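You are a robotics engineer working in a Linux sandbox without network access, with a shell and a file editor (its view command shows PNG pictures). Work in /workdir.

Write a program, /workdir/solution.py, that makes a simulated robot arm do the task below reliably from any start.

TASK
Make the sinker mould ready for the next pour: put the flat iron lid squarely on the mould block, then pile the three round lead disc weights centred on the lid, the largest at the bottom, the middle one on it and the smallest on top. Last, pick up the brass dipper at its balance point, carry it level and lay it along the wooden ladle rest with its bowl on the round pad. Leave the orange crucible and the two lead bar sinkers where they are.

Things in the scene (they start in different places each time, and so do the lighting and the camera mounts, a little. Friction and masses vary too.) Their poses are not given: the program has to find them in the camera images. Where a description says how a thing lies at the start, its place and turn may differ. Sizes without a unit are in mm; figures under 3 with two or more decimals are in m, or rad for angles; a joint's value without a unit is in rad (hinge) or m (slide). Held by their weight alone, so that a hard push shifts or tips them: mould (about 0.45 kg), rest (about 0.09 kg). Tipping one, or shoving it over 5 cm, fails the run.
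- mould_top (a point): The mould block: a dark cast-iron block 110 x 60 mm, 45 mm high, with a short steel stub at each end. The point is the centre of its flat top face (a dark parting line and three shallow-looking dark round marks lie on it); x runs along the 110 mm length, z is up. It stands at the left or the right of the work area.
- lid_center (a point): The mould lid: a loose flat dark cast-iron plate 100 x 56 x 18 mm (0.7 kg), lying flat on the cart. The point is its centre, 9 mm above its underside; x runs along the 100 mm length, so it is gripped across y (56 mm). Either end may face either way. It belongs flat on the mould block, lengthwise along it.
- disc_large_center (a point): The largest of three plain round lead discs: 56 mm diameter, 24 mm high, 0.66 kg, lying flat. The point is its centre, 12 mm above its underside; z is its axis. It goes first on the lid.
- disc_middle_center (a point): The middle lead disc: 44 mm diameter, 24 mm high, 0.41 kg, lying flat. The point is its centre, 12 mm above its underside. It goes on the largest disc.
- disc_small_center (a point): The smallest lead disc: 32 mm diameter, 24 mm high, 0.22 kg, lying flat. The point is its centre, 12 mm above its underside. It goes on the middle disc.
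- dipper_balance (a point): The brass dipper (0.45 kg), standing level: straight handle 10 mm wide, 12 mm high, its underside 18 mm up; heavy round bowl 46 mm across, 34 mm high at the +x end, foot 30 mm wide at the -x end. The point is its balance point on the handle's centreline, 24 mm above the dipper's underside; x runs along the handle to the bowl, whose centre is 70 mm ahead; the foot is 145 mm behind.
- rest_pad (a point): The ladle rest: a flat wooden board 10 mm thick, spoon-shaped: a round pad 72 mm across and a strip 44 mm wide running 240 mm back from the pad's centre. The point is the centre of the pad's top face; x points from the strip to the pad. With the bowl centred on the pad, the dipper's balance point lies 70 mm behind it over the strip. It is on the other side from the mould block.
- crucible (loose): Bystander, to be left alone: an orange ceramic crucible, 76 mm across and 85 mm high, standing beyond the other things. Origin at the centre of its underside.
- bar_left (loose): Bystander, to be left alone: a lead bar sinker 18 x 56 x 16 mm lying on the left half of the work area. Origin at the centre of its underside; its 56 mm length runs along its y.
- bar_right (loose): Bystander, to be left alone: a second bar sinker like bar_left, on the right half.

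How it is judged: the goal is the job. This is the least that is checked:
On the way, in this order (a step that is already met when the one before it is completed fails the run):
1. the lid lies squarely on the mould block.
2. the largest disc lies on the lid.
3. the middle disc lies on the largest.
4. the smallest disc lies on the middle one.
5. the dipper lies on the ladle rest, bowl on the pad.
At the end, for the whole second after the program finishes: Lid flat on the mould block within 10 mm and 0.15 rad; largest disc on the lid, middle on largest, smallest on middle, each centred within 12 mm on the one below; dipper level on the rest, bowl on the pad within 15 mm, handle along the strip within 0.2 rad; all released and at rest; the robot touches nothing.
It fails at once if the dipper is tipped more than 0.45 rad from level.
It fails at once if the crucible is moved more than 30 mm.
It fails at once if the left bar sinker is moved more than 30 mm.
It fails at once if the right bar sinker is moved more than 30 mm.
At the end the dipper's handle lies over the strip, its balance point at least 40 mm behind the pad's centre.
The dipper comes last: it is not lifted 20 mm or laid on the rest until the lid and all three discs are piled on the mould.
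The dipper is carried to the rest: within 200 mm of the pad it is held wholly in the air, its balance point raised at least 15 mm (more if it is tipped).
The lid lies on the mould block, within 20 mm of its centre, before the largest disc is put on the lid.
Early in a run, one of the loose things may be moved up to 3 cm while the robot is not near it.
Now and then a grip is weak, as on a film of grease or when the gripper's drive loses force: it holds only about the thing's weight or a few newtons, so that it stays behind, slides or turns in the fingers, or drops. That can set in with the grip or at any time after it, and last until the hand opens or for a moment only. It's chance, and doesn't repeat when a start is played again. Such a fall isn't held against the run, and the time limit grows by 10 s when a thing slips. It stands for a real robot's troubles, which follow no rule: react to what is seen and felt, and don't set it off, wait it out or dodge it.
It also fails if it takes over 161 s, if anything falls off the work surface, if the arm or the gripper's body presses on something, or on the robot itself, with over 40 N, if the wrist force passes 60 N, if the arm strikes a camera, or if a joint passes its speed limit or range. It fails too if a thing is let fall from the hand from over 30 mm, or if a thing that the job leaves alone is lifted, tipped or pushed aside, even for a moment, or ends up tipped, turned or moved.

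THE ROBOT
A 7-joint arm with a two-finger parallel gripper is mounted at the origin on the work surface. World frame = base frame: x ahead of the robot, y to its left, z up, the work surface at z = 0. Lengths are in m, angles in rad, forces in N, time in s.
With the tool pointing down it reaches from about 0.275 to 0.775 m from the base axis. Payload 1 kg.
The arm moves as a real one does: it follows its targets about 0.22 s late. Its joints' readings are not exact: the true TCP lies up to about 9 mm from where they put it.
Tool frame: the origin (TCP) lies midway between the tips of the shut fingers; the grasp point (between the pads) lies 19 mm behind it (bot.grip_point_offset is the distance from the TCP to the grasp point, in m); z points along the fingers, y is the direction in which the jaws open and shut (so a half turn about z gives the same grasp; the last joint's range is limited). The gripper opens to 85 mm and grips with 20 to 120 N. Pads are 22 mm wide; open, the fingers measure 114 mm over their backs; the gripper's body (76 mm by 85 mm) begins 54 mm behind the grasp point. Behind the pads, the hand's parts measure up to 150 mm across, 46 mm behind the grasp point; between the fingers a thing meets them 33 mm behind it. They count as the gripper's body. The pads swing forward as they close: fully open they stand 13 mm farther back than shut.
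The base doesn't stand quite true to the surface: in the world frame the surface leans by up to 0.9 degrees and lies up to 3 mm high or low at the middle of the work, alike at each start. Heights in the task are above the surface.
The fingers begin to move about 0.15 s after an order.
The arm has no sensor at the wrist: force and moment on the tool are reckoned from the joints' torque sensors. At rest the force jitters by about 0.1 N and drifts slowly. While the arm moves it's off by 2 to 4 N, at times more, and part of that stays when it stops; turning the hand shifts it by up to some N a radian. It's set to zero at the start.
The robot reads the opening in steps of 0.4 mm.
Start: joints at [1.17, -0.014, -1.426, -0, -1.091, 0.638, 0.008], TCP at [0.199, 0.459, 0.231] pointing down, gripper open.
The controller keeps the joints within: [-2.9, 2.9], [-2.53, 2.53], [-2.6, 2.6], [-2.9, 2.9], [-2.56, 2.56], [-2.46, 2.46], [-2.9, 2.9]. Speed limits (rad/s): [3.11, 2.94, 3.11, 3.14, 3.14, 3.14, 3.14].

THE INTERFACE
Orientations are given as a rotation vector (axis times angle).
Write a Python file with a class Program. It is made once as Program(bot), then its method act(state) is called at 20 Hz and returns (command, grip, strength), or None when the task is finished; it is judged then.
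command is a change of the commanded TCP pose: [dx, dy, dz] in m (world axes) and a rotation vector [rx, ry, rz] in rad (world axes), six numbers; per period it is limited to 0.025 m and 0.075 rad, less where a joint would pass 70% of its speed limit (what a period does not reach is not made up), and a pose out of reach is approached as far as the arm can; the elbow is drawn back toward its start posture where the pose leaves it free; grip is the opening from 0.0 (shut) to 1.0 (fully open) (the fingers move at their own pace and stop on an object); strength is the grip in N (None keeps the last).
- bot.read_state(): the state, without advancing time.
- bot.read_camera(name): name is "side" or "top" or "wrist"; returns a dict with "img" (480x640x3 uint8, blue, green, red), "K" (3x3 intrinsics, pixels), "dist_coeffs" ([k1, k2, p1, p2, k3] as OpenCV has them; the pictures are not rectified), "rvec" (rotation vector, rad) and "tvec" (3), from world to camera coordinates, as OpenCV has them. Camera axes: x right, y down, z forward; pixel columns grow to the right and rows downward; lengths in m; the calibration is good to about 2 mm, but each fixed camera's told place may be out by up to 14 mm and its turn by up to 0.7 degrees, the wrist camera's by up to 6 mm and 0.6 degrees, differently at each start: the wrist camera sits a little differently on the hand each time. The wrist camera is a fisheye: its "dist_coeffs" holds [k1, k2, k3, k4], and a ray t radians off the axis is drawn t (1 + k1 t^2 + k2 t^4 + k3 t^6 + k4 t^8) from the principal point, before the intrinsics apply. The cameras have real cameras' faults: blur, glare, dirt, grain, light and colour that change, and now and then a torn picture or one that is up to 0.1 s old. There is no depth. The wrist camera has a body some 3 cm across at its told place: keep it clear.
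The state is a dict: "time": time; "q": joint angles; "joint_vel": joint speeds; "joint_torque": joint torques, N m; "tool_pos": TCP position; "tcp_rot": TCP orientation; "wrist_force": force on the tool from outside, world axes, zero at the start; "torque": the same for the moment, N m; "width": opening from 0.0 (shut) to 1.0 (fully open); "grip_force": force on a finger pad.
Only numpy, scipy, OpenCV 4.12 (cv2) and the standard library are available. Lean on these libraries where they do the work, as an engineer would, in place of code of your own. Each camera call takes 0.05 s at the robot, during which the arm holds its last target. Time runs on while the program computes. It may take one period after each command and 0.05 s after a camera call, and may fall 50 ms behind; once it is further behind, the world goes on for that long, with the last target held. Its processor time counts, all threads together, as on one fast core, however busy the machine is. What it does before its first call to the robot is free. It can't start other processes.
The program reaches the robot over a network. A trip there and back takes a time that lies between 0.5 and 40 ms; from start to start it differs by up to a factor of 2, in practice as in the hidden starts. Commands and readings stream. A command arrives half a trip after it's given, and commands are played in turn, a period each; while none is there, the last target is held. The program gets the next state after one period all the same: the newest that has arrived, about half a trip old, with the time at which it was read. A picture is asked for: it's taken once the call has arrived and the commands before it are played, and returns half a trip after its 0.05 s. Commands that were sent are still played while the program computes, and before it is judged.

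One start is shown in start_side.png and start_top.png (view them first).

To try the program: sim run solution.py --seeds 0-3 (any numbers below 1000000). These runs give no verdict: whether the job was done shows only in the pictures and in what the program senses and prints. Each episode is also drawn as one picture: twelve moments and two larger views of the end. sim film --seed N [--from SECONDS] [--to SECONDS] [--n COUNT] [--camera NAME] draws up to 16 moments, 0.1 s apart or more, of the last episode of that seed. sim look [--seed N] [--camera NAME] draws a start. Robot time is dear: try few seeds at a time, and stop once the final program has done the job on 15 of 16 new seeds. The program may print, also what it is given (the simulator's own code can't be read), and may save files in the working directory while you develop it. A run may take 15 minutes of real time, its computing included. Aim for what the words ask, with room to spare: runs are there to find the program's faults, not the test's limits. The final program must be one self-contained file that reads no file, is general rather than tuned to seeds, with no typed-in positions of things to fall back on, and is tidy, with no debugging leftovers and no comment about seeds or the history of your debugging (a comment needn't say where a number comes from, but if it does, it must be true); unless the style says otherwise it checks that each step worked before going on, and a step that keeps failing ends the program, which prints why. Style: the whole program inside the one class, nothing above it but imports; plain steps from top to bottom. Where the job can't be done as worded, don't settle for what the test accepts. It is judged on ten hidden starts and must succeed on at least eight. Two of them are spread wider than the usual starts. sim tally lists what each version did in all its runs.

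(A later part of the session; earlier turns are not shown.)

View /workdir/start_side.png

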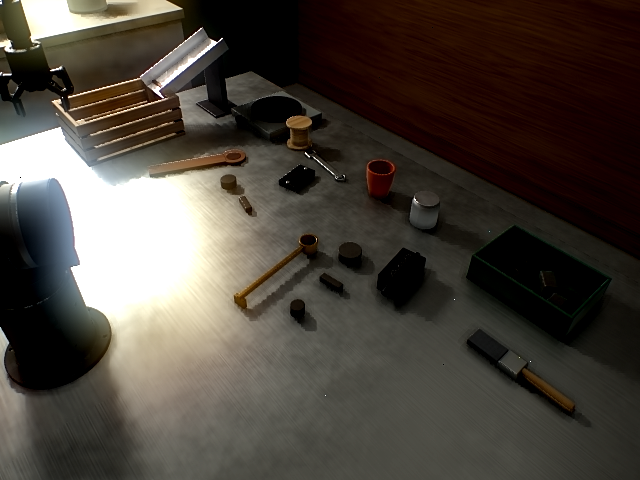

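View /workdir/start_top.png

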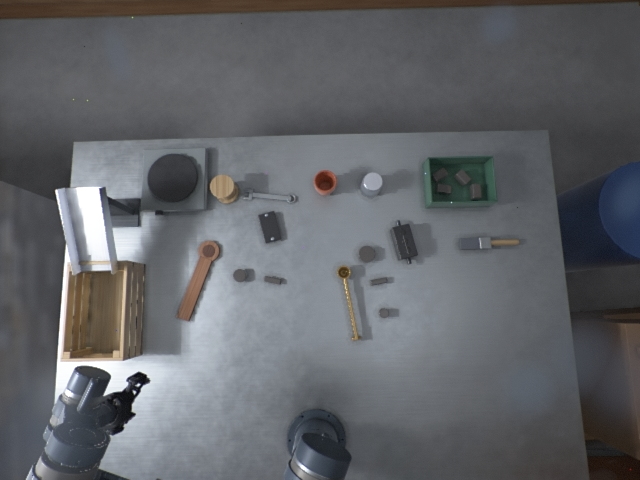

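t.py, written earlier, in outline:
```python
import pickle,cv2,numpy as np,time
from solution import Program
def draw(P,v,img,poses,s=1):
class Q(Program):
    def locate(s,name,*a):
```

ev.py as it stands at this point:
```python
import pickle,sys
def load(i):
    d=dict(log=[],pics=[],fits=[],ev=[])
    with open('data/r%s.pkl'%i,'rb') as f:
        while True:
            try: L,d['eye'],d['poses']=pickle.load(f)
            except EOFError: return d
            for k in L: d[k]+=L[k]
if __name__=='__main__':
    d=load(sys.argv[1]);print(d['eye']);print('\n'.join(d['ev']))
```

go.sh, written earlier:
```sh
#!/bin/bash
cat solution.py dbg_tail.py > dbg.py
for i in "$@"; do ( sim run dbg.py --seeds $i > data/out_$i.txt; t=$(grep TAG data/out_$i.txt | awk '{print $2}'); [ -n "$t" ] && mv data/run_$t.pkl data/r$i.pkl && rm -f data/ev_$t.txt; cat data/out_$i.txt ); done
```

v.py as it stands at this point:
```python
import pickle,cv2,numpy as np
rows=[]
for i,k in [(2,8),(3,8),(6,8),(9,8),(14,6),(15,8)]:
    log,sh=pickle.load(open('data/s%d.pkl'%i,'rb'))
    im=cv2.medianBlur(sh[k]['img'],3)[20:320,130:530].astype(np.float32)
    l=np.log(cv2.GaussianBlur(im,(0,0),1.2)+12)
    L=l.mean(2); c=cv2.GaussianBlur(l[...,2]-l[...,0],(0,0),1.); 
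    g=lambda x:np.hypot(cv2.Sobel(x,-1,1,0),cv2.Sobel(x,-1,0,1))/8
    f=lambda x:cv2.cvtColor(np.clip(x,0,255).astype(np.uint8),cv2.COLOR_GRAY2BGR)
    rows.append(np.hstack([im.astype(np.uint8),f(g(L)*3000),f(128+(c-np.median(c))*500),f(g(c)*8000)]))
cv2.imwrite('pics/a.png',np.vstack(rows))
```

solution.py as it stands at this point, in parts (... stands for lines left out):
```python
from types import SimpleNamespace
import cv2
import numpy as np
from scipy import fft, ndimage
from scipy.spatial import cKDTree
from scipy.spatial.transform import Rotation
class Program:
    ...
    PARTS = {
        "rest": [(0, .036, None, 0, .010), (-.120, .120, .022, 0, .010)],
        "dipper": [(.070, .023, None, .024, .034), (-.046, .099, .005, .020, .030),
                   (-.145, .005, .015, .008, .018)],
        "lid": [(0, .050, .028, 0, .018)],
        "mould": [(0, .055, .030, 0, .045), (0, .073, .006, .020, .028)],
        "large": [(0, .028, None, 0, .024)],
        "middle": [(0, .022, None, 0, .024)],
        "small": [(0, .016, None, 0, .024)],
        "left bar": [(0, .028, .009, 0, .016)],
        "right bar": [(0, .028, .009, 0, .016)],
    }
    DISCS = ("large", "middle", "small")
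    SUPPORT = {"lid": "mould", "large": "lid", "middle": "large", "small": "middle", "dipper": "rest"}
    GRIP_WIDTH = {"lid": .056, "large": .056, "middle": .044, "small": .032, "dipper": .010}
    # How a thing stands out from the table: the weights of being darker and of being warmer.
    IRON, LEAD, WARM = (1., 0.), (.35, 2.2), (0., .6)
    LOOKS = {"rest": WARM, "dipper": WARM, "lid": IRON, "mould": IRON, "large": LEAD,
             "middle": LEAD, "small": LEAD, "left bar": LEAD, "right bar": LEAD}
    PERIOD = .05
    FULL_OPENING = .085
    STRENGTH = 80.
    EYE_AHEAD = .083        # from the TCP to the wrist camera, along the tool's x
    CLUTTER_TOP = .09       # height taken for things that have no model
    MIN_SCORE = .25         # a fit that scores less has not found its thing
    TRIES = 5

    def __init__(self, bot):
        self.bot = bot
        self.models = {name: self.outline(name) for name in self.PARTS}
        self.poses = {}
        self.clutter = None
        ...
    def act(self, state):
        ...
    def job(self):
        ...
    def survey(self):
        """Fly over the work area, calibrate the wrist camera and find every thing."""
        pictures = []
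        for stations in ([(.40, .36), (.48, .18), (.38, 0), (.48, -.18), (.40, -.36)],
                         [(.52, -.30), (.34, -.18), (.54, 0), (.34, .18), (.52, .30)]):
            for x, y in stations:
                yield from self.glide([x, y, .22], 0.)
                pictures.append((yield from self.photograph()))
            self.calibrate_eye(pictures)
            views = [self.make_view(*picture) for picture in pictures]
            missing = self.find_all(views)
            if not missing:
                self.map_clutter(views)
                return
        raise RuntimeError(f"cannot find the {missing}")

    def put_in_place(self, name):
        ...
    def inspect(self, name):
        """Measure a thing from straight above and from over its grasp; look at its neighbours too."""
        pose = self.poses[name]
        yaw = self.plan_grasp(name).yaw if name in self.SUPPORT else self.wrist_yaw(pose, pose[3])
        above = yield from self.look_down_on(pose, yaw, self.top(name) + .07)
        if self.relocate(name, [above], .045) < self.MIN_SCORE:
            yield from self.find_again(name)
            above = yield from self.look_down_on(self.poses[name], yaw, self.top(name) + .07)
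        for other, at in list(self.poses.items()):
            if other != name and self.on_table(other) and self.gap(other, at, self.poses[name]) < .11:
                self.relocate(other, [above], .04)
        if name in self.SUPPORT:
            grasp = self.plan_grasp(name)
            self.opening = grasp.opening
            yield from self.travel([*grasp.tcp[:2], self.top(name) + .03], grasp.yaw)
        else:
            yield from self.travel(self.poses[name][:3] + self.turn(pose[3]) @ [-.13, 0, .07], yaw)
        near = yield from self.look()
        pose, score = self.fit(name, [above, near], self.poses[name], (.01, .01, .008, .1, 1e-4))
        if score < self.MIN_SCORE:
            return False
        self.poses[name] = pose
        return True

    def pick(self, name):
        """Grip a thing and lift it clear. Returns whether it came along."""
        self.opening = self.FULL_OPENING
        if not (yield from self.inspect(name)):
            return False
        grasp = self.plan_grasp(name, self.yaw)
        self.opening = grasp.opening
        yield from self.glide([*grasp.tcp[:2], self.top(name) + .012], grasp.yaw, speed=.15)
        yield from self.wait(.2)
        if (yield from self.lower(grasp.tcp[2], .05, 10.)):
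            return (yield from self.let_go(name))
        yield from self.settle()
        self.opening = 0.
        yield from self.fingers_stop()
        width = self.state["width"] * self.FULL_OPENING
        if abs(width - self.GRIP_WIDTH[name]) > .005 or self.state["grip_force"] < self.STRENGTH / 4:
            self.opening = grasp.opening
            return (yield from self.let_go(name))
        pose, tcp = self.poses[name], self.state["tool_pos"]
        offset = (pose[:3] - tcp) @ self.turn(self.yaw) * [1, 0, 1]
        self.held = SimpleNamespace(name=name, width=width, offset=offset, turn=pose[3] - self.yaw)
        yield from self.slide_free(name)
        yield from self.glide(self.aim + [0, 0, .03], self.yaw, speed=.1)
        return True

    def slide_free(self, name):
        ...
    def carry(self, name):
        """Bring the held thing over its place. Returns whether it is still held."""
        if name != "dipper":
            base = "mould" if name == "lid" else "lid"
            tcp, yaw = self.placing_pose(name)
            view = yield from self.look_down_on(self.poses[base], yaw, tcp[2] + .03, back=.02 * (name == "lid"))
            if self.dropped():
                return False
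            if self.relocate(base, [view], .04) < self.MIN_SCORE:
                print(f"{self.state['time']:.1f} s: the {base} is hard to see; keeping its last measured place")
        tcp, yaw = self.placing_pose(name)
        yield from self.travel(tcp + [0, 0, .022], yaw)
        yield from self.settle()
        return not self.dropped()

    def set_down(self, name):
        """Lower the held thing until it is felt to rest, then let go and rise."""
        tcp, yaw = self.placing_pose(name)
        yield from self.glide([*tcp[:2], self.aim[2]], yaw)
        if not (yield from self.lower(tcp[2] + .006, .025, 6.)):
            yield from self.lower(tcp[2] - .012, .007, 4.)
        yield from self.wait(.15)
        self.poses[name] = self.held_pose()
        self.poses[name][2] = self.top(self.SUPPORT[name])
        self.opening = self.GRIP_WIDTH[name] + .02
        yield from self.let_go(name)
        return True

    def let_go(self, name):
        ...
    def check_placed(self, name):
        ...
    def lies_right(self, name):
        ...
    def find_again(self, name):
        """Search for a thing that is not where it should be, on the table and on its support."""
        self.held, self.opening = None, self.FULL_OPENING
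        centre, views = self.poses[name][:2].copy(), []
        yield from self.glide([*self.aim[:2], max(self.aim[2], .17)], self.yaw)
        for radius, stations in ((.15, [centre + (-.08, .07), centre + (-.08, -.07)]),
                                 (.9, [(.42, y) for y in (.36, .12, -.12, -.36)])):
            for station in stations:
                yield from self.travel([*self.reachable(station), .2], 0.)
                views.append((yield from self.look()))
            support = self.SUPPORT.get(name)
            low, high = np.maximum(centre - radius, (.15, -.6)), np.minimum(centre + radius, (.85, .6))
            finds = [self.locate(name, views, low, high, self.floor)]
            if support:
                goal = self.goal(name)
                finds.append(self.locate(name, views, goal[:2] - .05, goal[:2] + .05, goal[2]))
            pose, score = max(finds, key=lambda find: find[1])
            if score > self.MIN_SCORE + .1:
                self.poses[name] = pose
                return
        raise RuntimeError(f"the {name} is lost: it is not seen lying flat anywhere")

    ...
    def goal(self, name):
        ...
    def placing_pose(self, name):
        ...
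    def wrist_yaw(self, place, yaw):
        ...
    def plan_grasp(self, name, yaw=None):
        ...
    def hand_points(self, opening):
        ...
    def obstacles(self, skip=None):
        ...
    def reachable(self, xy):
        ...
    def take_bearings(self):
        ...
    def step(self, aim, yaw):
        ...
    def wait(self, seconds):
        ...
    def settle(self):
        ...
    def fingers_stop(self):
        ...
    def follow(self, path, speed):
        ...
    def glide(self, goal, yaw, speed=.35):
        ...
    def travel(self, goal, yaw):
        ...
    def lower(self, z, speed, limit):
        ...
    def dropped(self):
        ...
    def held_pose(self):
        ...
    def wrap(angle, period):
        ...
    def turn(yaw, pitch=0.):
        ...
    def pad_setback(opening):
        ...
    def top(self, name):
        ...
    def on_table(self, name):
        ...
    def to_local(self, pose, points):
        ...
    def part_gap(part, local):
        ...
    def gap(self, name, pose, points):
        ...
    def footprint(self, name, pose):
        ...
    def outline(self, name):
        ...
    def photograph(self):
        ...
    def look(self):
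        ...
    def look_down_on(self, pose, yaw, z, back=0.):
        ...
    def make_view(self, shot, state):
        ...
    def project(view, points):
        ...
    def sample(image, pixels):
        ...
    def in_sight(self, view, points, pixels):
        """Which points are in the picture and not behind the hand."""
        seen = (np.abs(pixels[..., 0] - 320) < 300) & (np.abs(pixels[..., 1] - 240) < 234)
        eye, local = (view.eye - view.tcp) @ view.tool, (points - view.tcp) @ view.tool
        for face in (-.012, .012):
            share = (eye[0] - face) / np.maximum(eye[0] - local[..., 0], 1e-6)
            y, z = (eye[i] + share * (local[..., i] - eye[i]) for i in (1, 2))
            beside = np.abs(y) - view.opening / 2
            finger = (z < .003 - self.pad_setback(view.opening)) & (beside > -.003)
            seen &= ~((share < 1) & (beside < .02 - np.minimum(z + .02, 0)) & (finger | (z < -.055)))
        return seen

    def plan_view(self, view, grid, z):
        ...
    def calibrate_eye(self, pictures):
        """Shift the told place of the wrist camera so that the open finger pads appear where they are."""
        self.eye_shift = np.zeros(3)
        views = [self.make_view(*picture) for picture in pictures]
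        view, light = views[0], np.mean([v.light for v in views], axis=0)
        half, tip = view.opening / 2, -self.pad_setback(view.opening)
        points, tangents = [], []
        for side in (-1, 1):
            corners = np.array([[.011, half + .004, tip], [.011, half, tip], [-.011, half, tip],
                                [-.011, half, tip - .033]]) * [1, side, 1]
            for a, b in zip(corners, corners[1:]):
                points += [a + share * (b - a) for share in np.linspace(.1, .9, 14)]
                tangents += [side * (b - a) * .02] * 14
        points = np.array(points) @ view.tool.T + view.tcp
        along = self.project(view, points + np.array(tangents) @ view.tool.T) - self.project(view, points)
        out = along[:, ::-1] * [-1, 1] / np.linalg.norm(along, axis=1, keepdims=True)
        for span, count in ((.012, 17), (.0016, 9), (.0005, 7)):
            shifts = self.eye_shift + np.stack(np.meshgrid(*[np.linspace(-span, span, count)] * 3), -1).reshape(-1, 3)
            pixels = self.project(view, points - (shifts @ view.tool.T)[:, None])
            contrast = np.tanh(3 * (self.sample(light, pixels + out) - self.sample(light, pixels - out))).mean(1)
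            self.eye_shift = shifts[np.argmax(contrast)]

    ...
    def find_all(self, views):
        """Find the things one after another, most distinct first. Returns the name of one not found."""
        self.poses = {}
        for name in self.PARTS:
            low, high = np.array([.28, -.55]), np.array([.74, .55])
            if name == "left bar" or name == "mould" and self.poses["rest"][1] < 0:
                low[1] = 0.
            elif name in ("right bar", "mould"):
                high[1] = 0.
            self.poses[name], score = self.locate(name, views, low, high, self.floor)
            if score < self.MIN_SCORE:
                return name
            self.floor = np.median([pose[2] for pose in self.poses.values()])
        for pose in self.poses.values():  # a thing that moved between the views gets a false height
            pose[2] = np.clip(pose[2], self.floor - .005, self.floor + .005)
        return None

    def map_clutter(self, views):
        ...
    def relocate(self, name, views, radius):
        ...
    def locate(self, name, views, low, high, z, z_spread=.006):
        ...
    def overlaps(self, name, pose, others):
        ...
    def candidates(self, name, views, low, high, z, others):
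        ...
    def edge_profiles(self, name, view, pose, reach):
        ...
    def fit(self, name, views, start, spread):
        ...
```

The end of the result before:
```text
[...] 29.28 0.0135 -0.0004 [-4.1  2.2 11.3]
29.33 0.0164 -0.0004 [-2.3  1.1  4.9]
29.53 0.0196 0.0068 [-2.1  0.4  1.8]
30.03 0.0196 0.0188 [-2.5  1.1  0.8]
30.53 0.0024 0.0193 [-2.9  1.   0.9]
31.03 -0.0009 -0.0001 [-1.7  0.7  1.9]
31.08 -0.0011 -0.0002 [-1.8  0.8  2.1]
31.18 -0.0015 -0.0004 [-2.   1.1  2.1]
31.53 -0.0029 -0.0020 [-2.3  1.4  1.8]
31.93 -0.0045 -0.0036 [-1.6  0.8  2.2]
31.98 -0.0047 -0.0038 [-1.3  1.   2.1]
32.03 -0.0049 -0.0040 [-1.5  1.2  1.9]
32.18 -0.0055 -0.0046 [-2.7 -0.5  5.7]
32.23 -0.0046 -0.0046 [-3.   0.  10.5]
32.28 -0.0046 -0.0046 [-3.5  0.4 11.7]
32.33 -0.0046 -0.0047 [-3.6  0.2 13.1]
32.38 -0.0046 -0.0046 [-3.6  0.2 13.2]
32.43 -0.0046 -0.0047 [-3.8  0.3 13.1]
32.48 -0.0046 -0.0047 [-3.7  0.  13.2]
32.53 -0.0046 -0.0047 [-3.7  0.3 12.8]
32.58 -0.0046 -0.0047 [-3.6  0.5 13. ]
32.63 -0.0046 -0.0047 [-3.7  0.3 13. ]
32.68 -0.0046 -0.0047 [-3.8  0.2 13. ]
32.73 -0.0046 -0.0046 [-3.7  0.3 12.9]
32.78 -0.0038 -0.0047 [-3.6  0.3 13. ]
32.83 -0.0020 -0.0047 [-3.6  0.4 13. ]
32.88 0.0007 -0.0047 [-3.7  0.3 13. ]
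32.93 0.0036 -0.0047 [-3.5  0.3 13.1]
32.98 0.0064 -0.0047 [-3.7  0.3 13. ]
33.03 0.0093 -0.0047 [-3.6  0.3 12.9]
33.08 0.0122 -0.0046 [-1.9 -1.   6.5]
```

```bash
cd /workdir; cat > ba.py <<'E'
from t import *
from ev import load
from scipy.optimize import least_squares
from scipy.spatial.transform import Rotation as R
from types import SimpleNamespace as NS
d=load('c11'); P=Program(None); P.eye_shift=d['eye']
V=[P.make_view(*p) for p in d['pics']]
# measure disc edge pixels per view
obs=[];ims=[]
for i,v in enumerate(V):
    if i<3: continue
    p0=d['poses']['middle'] if i<5 else d['fits'][9+i-5][2]
    p,sc=P.fit('middle',[v],p0,(.01,.01,.01,.1,1e-4))
    e=P.edge_profiles('middle',v,p,3); m=P.models['middle']
    pk=np.argmax(e.strength[:,1:-1],1)+1; a,b,c=(e.strength[np.arange(len(pk)),pk+k] for k in(-1,0,1))
    miss=pk-3+np.clip(.5*(c-a)/np.maximum(2*b-a-c,1e-6),-1,1)
    px=P.project(v,m.points[e.keep]+p[:3])+e.out*miss[:,None]
    obs.append((v,m.points[e.keep][~e.crease],px[~e.crease],e.out[~e.crease]))
    im=np.pad(draw(P,v,d['pics'][i][0]['img'],{'middle':p},3),((200,200),(200,200),(0,0)));u=(px.mean(0)*3).astype(int)+200
    ims.append(im[u[1]-200:u[1]+200,u[0]-200:u[0]+200])
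cv2.imwrite('pics/a.png',np.vstack([np.hstack(ims[:4]),np.hstack(ims[4:])]))
def vw(v,x):
    w=NS(**vars(v)); w.eye=v.eye+v.tool@(x[:3]-d['eye']); w.rot=v.rot@v.tool@R.from_rotvec(x[3:6]).as_matrix().T@v.tool.T; return w
def res(x,free):
    r=[((P.project(vw(v,x),pts+[x[6],x[7],-.0004])-px)*o).sum(1)+x[8] for v,pts,px,o in obs]
    return np.r_[np.concatenate(r),x[3:6]/free]
for free in (1e-5,1):
    s=least_squares(res,np.r_[d['eye'],0,0,0,.406,-.254,0],args=(free,),loss='soft_l1',f_scale=.5,x_scale='jac')
    print(s.x,np.median(abs(s.fun)))
    w=vw(V[0],s.x); 
    for y in(-1,1):
      pt=np.array([[.011,y*.0425,-.013]])@w.tool.T+w.tcp; print(P.project(w,pt),P.project(V[0],pt))
E
python3 ba.py
```

View /workdir/pics/a.png

```text
[ 0.0075 -0.0032 -0.0057  0.      0.      0.      0.4071 -0.2539 -0.9915] 0.6349127745626728
[[273.859 291.049]] [[270.5423 296.6778]]
[[404.2061 289.7007]] [[407.5672 295.0731]]
[ 0.0068  0.     -0.0064  0.0141  0.0038  0.006   0.4072 -0.2537 -0.8961] 0.4377187927679548
[[272.838  290.3378]] [[270.5423 296.6778]]
[[403.3189 289.328 ]] [[407.5672 295.0731]]
```

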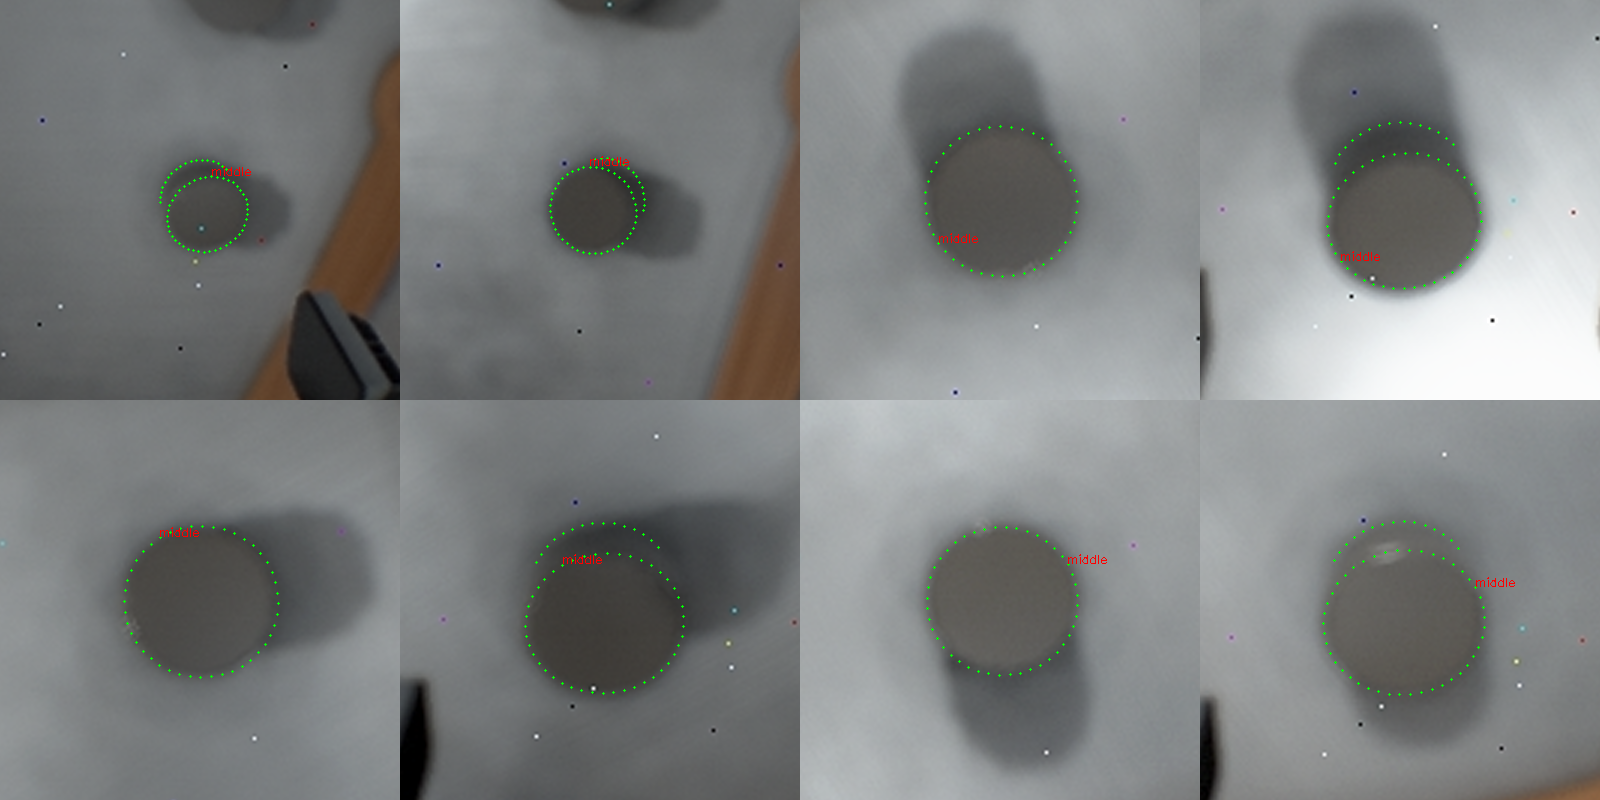

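```bash
cd /workdir; sim film --seed 11 --from 28.8 --to 32.6 --n 2 --camera side;  sim film --seed 11 --from 28.8 --to 32.6 --n 2 --camera wrist; python3 -c "
import cv2,glob
for f in glob.glob('pics/part*'): print(f,cv2.imread(f).shape)"
```

```text
picture: /workdir/pics/part_1_11.png
picture: /workdir/pics/part_2_11.png
pics/part_2_11.png (450, 1200, 3)
pics/part_1_11.png (450, 1200, 3)
pics/part_0_11.png (900, 1200, 3)
```

View /workdir/pics/part_1_11.png

View /workdir/pics/part_2_11.png

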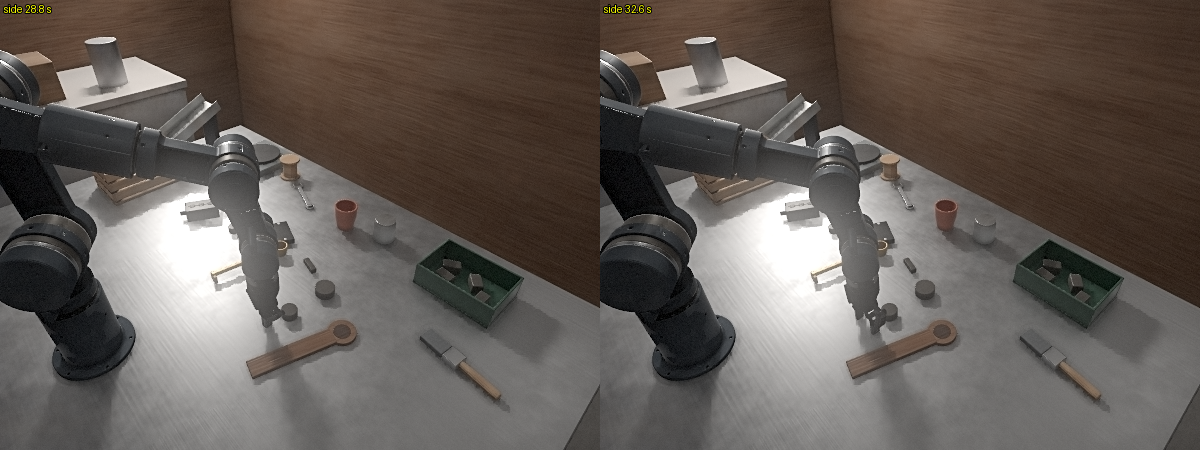

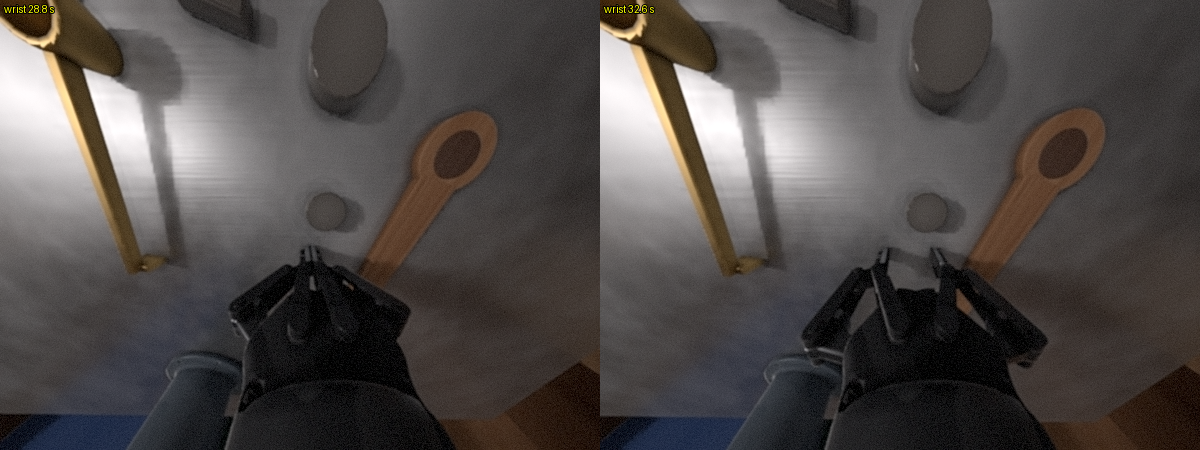

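```bash
cd /workdir; cat > cal_tail.py <<'E'
class Program(Program):
    def job(s):
        s.take_bearings()
        yield from s.survey()
        p=s.poses['lid'].copy(); b=np.arctan2(p[1],p[0])
        for yaw in (-1.9,1.9,0):
            for back in (0,-.083):
                v=yield from s.look_down_on(p,b+yaw,s.top('lid')+(.07 if back==0 else .035),back)
                s.fit('lid',[v],p,(.01,.01,.01,.1,1e-4))
        for w in (.06,.04,.02,0.):
            s.opening=w
            yield from s.fingers_stop()
            yield from s.look()
        yield from s.glide([*p[:2],s.top('lid')+.016],p[3],.1)
        yield from s.settle()
        yield from s.lower(p[2],.006,5.)
        yield from s.look()
        yield from s.glide(s.aim+[0,0,.02],p[3])
        s.opening=.085
        yield from s.fingers_stop()
        yield from s.glide(s.aim+[0,0,-.031],p[3],.05)
        yield from s.look()
        s.opening=0
        yield from s.fingers_stop()
        yield from s.look()
        s.opening=.085
        yield from s.fingers_stop()
E
cat solution.py dbg_tail.py cal_tail.py > dbg.py; sim run dbg.py --seeds 10; mv data/run_*.pkl data/rc10.pkl; python3 ev.py c10
cat > v.py <<'E'
from t import *
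from ev import load
d=load('c10'); P=Program(None); P.eye_shift=d['eye']; ims=[]
for sh,st in d['pics'][10:18]:
    v=P.make_view(sh,st); im=cv2.resize((255*(sh['img']/255.)**.7).astype(np.uint8),None,fx=3,fy=3,interpolation=cv2.INTER_CUBIC)
    w=v.opening/2;b=P.pad_setback(v.opening)
    for u in P.project(v,np.array([[x,s*w,-b-z] for x in(-.011,.011) for s in(-1,1) for z in (0,.0375)])@v.tool.T+v.tcp): cv2.circle(im,tuple(np.rint(u*3+1).astype(int)),2,(0,0,255),-1)
    ims.append(im[3*170:3*390,3*240:3*420])
cv2.imwrite('pics/a.png',np.vstack([np.hstack(ims[:4]),np.hstack(ims[4:])]))
E
python3 v.py
```

View /workdir/pics/a.png

```text
seed 10: ran (39.52 s, 2.17 s of it while the program computed)
  peaks (forces smoothed over 0.04 s; joint_speed as a share of its limit): {'wrist_N': 46.64, 'joint_speed': 0.49}
  printed:
    TAG 1c61b0
seed 10 drawn, picture: /workdir/pics/film_12_10.png
1 run
[0.00546667 0.00243333 0.00146667]
9.36 locate rest [0, 1, 2, 3, 4] [ 0.5479 -0.2561 -0.0034  0.2649] 0.78
9.36 locate dipper [0, 1, 2, 3, 4] [0.6275 0.0911 0.0045 0.0739] 0.31
9.36 locate lid [0, 1, 2, 3, 4] [ 0.5324 -0.0975 -0.0066 -0.0185] 0.63
9.36 locate mould [0, 1, 2, 3, 4] [ 0.6332  0.3304 -0.0012 -0.355 ] 0.61
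9.36 locate large [0, 1, 2, 3, 4] [ 0.6153  0.1886 -0.0041 -0.0002] 0.68
9.36 locate middle [0, 1, 2, 3, 4] [ 0.6625 -0.2069 -0.0072 -0.0002] 0.58
9.36 locate small [0, 1, 2, 3, 4] [ 0.4037  0.1433 -0.007  -0.0001] 0.65
9.36 locate left bar [0, 1, 2, 3, 4] [ 0.5246  0.1359 -0.0079  1.3942] 0.46
9.36 locate right bar [0, 1, 2, 3, 4] [ 0.4294 -0.118  -0.0049  1.2251] 0.61
14.56 fit lid [5] [ 0.5338 -0.0993 -0.0058 -0.012 ] d [ 0.0013 -0.0018  0.0008  0.0064] 0.59
15.98 fit lid [6] [ 0.5333 -0.1    -0.0042 -0.0113] d [ 0.0008 -0.0025  0.0024  0.0071] 0.52
20.36 fit lid [7] [ 0.5311 -0.0994 -0.0069 -0.0084] d [-0.0013 -0.0019 -0.0003  0.0101] 0.58
21.78 fit lid [8] [ 0.5319 -0.0978 -0.0057  0.0037] d [-0.0006 -0.0003  0.0009  0.0221] 0.68
24.60 fit lid [9] [ 0.5328 -0.0986 -0.0062 -0.0159] d [ 0.0003 -0.0011  0.0004  0.0026] 0.6
26.23 fit lid [10] [ 0.5315 -0.0976 -0.0081 -0.0086] d [-0.0009 -0.0001 -0.0015  0.0099] 0.56
26.82 fingers 60.0 mm 0.0 N [ 1.5  2.1 -0.9]
27.90 fingers 40.0 mm 0.0 N [ 1.9  1.9 -0.6]
28.98 fingers 20.0 mm 0.0 N [ 1.9  1.8 -0.7]
30.05 fingers 0.0 mm 0.0 N [ 2.1  1.7 -0.6]
33.12 lower to -0.0066 True [ 0.5324 -0.0975  0.0197] [-1.9  2.4  9.8]
35.15 fingers 84.9 mm 0.0 N [1.2 0.1 0.9]
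37.12 fingers 53.2 mm 81.2 N [-6.3  1.1 48.4]
38.19 fingers 84.9 mm 0.0 N [0.3 1.8 2. ]
```

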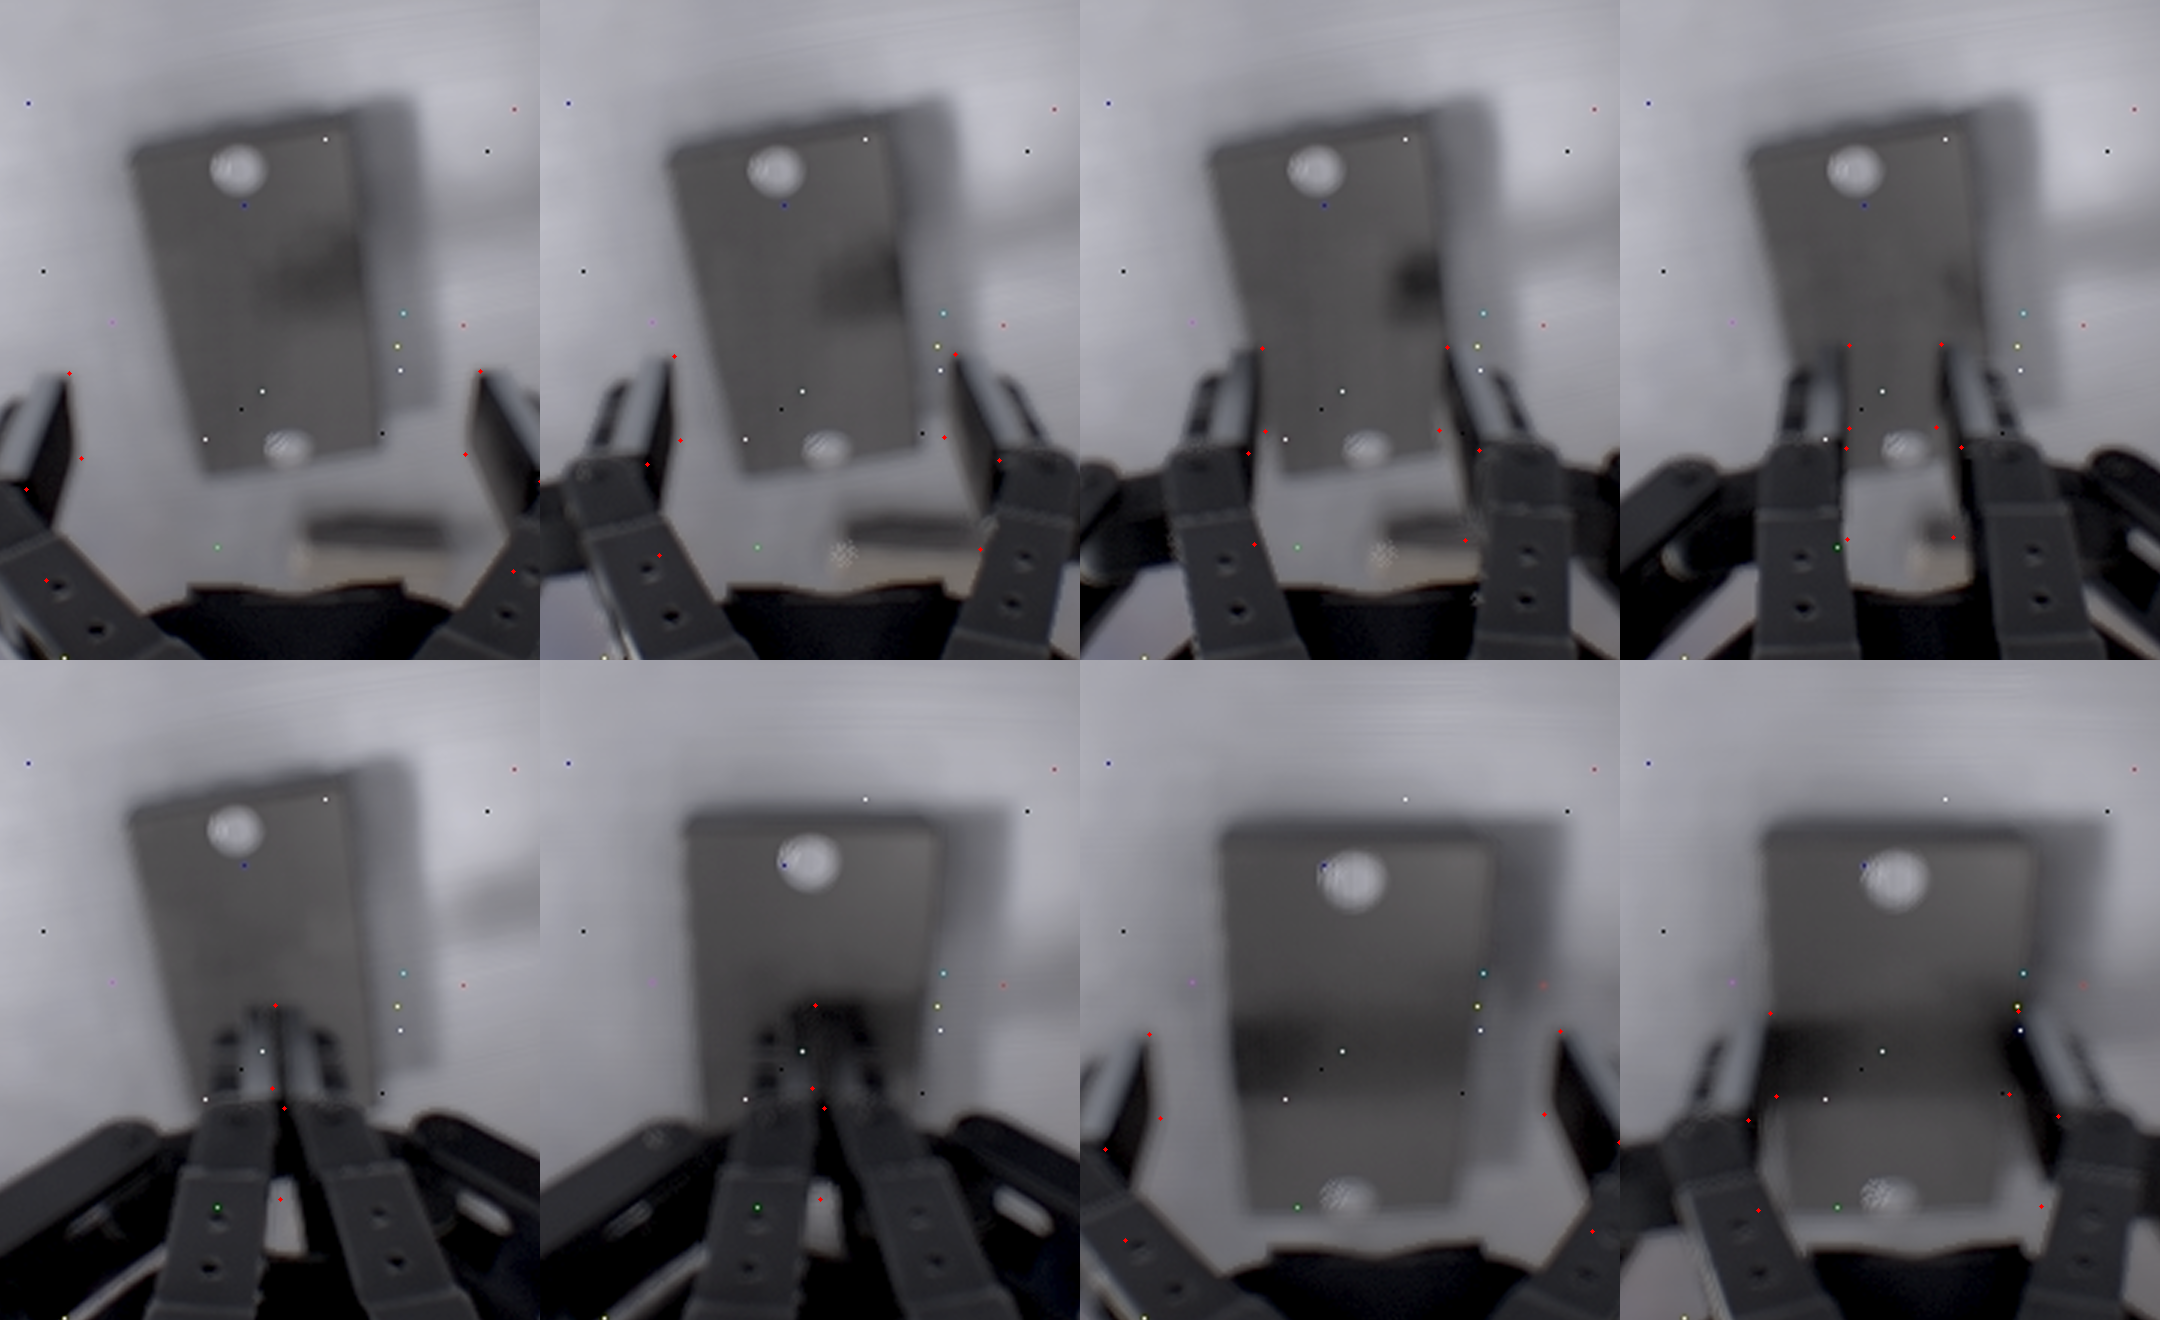

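```bash
cd /workdir; python3 - <<'E'
s=open('solution.py').read()
def rep(a,b):
    global s
    assert a in s,a
    s=s.replace(a,b)
rep("    STRENGTH = 80.\n","    STRENGTH = 40.          # squeezing also presses the thing down, with over half this force\n    TIP_UNSEEN = .008       # the finger tips touch this much sooner than their picture suggests\n")
rep("half, tip = view.opening / 2, -self.pad_setback(view.opening)","half, tip = view.opening / 2, -self.pad_setback(view.opening) - self.TIP_UNSEEN")
rep("((.012, 17), (.0016, 9)","((.015, 21), (.0016, 9)")
rep("finger = (z < .003 - self.pad_setback(view.opening))","finger = (z < .003 - self.TIP_UNSEEN - self.pad_setback(view.opening))")
rep('''        yield from self.glide([*grasp.tcp[:2], self.top(name) + .012], grasp.yaw, speed=.15)
        yield from self.wait(.2)
        if (yield from self.lower(grasp.tcp[2], .05, 10.)):''','''        yield from self.glide([*grasp.tcp[:2], self.aim[2]], grasp.yaw, speed=.1)
        yield from self.glide([*grasp.tcp[:2], self.top(name) + .004 - self.pad_setback(grasp.opening)], grasp.yaw, speed=.1)
        yield from self.wait(.2)
        if (yield from self.lower(grasp.tcp[2], .013, 6.)):''')
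rep('''tcp[2] + .006, .025, 6.)):
            yield from self.lower(tcp[2] - .012, .007, 4.)''','''tcp[2] + .004, .012, 5.)):
            yield from self.lower(tcp[2] - .009, .006, 4.)''')
rep("tcp + [0, 0, .022]","tcp + [0, 0, .02]")
rep('''            missing = self.find_all(views)
            if not missing:
                self.map_clutter(views)
                return
        raise RuntimeError(f"cannot find the {missing}")
''','''            scores = self.find_all(views)
            if min(scores.values()) >= self.FAINT:
                break
        else:
            raise RuntimeError(f"cannot find the {min(scores, key=scores.get)}")
        self.map_clutter(views)
        for name in reversed(scores):
            if scores[name] < self.CLEAR:
                yield from self.confirm(name, 0.)

    def confirm(self, name, yaw):
        """Look straight down on a thing and update its pose, searching for it if it has gone."""
        for _ in range(2):
            view = yield from self.look_down_on(self.poses[name], yaw, self.top(name) + .07)
            if self.relocate(name, [view], .045) >= self.FOUND:
                break
            yield from self.find_again(name)
        return view
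''')
rep('''        above = yield from self.look_down_on(pose, yaw, self.top(name) + .07)
        if self.relocate(name, [above], .045) < self.MIN_SCORE:
            yield from self.find_again(name)
            above = yield from self.look_down_on(self.poses[name], yaw, self.top(name) + .07)
''','''        above = yield from self.confirm(name, yaw)
''')
rep("    MIN_SCORE = .25         # a fit that scores less has not found its thing\n","    FAINT, FOUND, CLEAR = .22, .35, .45  # grades of a fit's score\n")
rep('''Returns the name of one not found."""
        self.poses = {}''','''Returns their scores."""
        self.poses, scores = {}, {}''')
rep('''            self.poses[name], score = self.locate(name, views, low, high, self.floor)
            if score < self.MIN_SCORE:
                return name
''','''            self.poses[name], scores[name] = self.locate(name, views, low, high, self.floor)
''')
rep("self.floor + .005)\n        return None","self.floor + .005)\n        return scores")
rep("score > self.MIN_SCORE + .1","score > self.FOUND")
s=s.replace("self.MIN_SCORE","self.FOUND")
open('solution.py','w').write(s)
E
./go.sh 11; python3 ev.py 11
```

```text
seed 11: ran (101.9 s, 4.02 s of it while the program computed)
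  peaks (forces smoothed over 0.04 s; joint_speed as a share of its limit): {'wrist_N': 22.91, 'joint_speed': 0.41}
  printed:
    TAG bc9398
    71.1 s: the middle does not lie right
    Stopped at 100.0 s: the middle is lost: it is not seen lying flat anywhere
seed 11 drawn, picture: /workdir/pics/film_13_11.png
1 run
[ 0.00653333 -0.0026     -0.0052    ]
9.18 locate rest [0, 1, 2, 3, 4] [ 0.4622 -0.3878  0.0046 -0.3071] 0.8
9.18 locate dipper [0, 1, 2, 3, 4] [ 0.4771 -0.0416  0.0026 -0.1896] 0.58
9.18 locate lid [0, 1, 2, 3, 4] [0.6087 0.0083 0.0029 1.1194] 0.5
9.18 locate mould [0, 1, 2, 3, 4] [ 0.4802  0.2864  0.0034 -0.4758] 0.53
9.18 locate large [0, 1, 2, 3, 4] [ 0.5281 -0.2651 -0.0008 -0.0004] 0.59
9.18 locate middle [0, 1, 2, 3, 4] [ 0.4061 -0.2575 -0.0006 -0.0001] 0.66
9.18 locate small [0, 1, 2, 3, 4] [ 0.5027  0.1327  0.0002 -0.0001] 0.64
9.18 locate left bar [0, 1, 2, 3, 4] [0.5966 0.1599 0.0012 1.4269] 0.6
9.18 locate right bar [0, 1, 2, 3, 4] [ 0.5679 -0.1633  0.0015  1.2758] 0.63
9.18 grasp lid [0.6087 0.0083 0.0026] 1.12 0.08
14.59 fit lid [5] [0.6085 0.0109 0.0027 1.1297] d [-0.0001  0.0026 -0.0002  0.0103] 0.56
14.59 locate lid [5] [0.6085 0.0109 0.0027 1.1295] 0.57
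14.59 fit dipper [5] [ 0.4774 -0.0405  0.0019 -0.2035] d [ 0.0003  0.0011 -0.0008 -0.0139] 0.63
14.59 grasp lid [0.6085 0.0109 0.0024] 1.13 0.08
15.95 fit lid [5, 6] [0.6084 0.0111 0.0025 1.1328] d [-0.0001  0.0002 -0.0002  0.003 ] 0.57
15.95 grasp lid [0.6084 0.0111 0.0022] 1.13 0.08
18.15 lower to 0.0022 False [0.6081 0.0114 0.0022] [ 1.3 -1.1 -1. ]
19.00 fingers 54.7 mm 47.2 N [-1.3 -0.8 20.9]
22.71 fit mould [7] [ 0.4803  0.2896  0.0027 -0.4676] d [ 0.0001  0.0031 -0.0007  0.0082] 0.59
22.71 locate mould [7] [ 0.4803  0.2896  0.0027 -0.4676] 0.6
26.16 lower to 0.0513 False [0.4806 0.2896 0.0504] [-2.2  0.4 -4.3]
26.51 lower to 0.0383 True [0.4811 0.2899 0.0501] [-4.6 -0.9  6.3]
27.26 fingers 75.8 mm 0.0 N [-2.2  0.3  1.4]
29.72 fit lid [8, 9] [ 0.4816  0.2886  0.0501 -0.4711] d [ 0.0007 -0.0015  0.0024 -0.0034] 0.59
29.72 PLACED lid True [ 0.0013 -0.001   0.0024 -0.0034]
29.72 grasp large [ 0.5281 -0.2651 -0.    ] 0.0 0.08
32.73 fit large [10] [ 0.5289 -0.2621 -0.0011 -0.0004] d [ 0.0008  0.0029 -0.0004 -0.    ] 0.7
32.73 fit rest [10] [ 0.4633 -0.3863  0.0044 -0.3112] d [ 0.001   0.0015 -0.0002 -0.004 ] 0.69
32.73 fit middle [10] [ 0.4051 -0.2552 -0.0011 -0.0001] d [-0.001   0.0023 -0.0005 -0.    ] 0.54
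32.73 locate middle [10] [ 0.4052 -0.2552 -0.0011 -0.0002] 0.58
32.73 fit right bar [10] [ 0.5668 -0.1633  0.0012  1.2765] d [-0.0011  0.     -0.0003  0.0007] 0.55
32.73 locate right bar [10] [ 0.5667 -0.1634  0.0012  1.2759] 0.56
32.73 grasp large [ 0.5289 -0.2621 -0.0004] 0.0 0.08
34.33 fit large [10, 11] [ 0.529  -0.2617 -0.0012 -0.0004] d [ 0.      0.0004 -0.0001  0.    ] 0.67
34.33 grasp large [ 0.529  -0.2617 -0.0005] -0.0 0.08
36.88 lower to -0.0005 False [ 0.5289 -0.2617 -0.0003] [-2.   0.7 -0. ]
37.73 fingers 54.3 mm 43.3 N [-4.5 -0.9 22.5]
42.24 fit lid [12] [ 0.4817  0.2888  0.0509 -0.4667] d [0.0001 0.0002 0.0008 0.0044] 0.63
45.54 lower to 0.0738 False [0.4822 0.2885 0.0741] [-2.2  0.5 -8.2]
46.69 lower to 0.0608 True [0.4823 0.2886 0.0685] [-2.3 -0.4 -1.4]
47.44 fingers 75.8 mm 0.0 N [-1.5  0.2 -0.8]
50.05 fit large [13, 14] [ 0.4846  0.2883  0.0726 -0.4665] d [ 0.0027 -0.0006  0.0037  0.0002] 0.39
50.05 PLACED large True [ 0.0029 -0.0005  0.0037  0.0001]
50.05 grasp middle [ 0.4051 -0.2552  0.0018] -0.0 0.068
53.01 fit middle [15] [ 0.4061 -0.255  -0.0015 -0.0001] d [ 0.001   0.0003 -0.0004 -0.    ] 0.71
53.01 fit rest [15] [ 0.4631 -0.3864  0.0037 -0.3031] d [-0.0002 -0.0001 -0.0007  0.0081] 0.79
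53.01 grasp middle [ 0.4061 -0.255   0.0014] -0.0 0.068
54.57 fit middle [15, 16] [ 0.406  -0.2548 -0.0022 -0.0001] d [-0.      0.0001 -0.0007  0.    ] 0.68
54.57 grasp middle [ 0.406  -0.2548  0.0007] -0.0 0.068
57.22 lower to 0.0007 False [ 0.406  -0.2547  0.001 ] [-2.3  0.7  1.2]
58.07 fingers 42.6 mm 41.1 N [-3.9  2.5 20.8]
62.52 fit lid [17] [ 0.4814  0.2891  0.0516 -0.4726] d [-0.0003  0.0004  0.0007 -0.006 ] 0.61
65.83 lower to 0.1036 False [0.4818 0.289  0.1039] [-2.6  0.8 -2.5]
67.67 lower to 0.0906 True [0.4819 0.2891 0.0942] [-4.1  1.2  4. ]
68.42 fingers 64.1 mm 0.0 N [-2.6  2.1  2.2]
71.08 fit middle [18, 19] [ 0.4883  0.2878  0.1007 -0.4722] d [ 0.0068 -0.0015  0.0041  0.0002] 0.38
71.08 PLACED middle False [ 0.0069 -0.0013  0.0041  0.0004]
71.08 grasp middle [0.4883 0.2878 0.1035] 0.0 0.068
72.69 fit middle [20] [ 0.49    0.287   0.101  -0.4722] d [ 0.0017 -0.0008  0.0004  0.    ] 0.31
72.69 locate middle [20] [0.4899 0.2868 0.101  0.0002] 0.29
76.11 locate middle [21, 22] [ 0.4319  0.2605  0.0017 -0.    ] 0.12
76.11 locate middle [21, 22] [0.4819 0.2803 0.1047 0.0006] 0.29
83.48 locate middle [21, 22, 23, 24, 25, 26] [0.7762 0.3447 0.0016 0.0001] 0.35
83.48 locate middle [21, 22, 23, 24, 25, 26] [0.49   0.2767 0.0971 0.    ] 0.24
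87.33 fit middle [27] [0.7726 0.3496 0.0016 0.0001] d [-0.0036  0.0049 -0.     -0.    ] 0.12
87.33 locate middle [27] [ 0.7716  0.3498  0.0015 -0.    ] 0.12
91.75 locate middle [28, 29] [0.8427 0.1961 0.0019 0.    ] 0.33
91.75 locate middle [28, 29] [0.5275 0.2876 0.0967 0.    ] 0.32
100.22 locate middle [28, 29, 30, 31, 32, 33] [0.7376 0.5164 0.0065 0.0002] 0.23
100.22 locate middle [28, 29, 30, 31, 32, 33] [ 0.4882  0.2887  0.0951 -0.0001] 0.25
```

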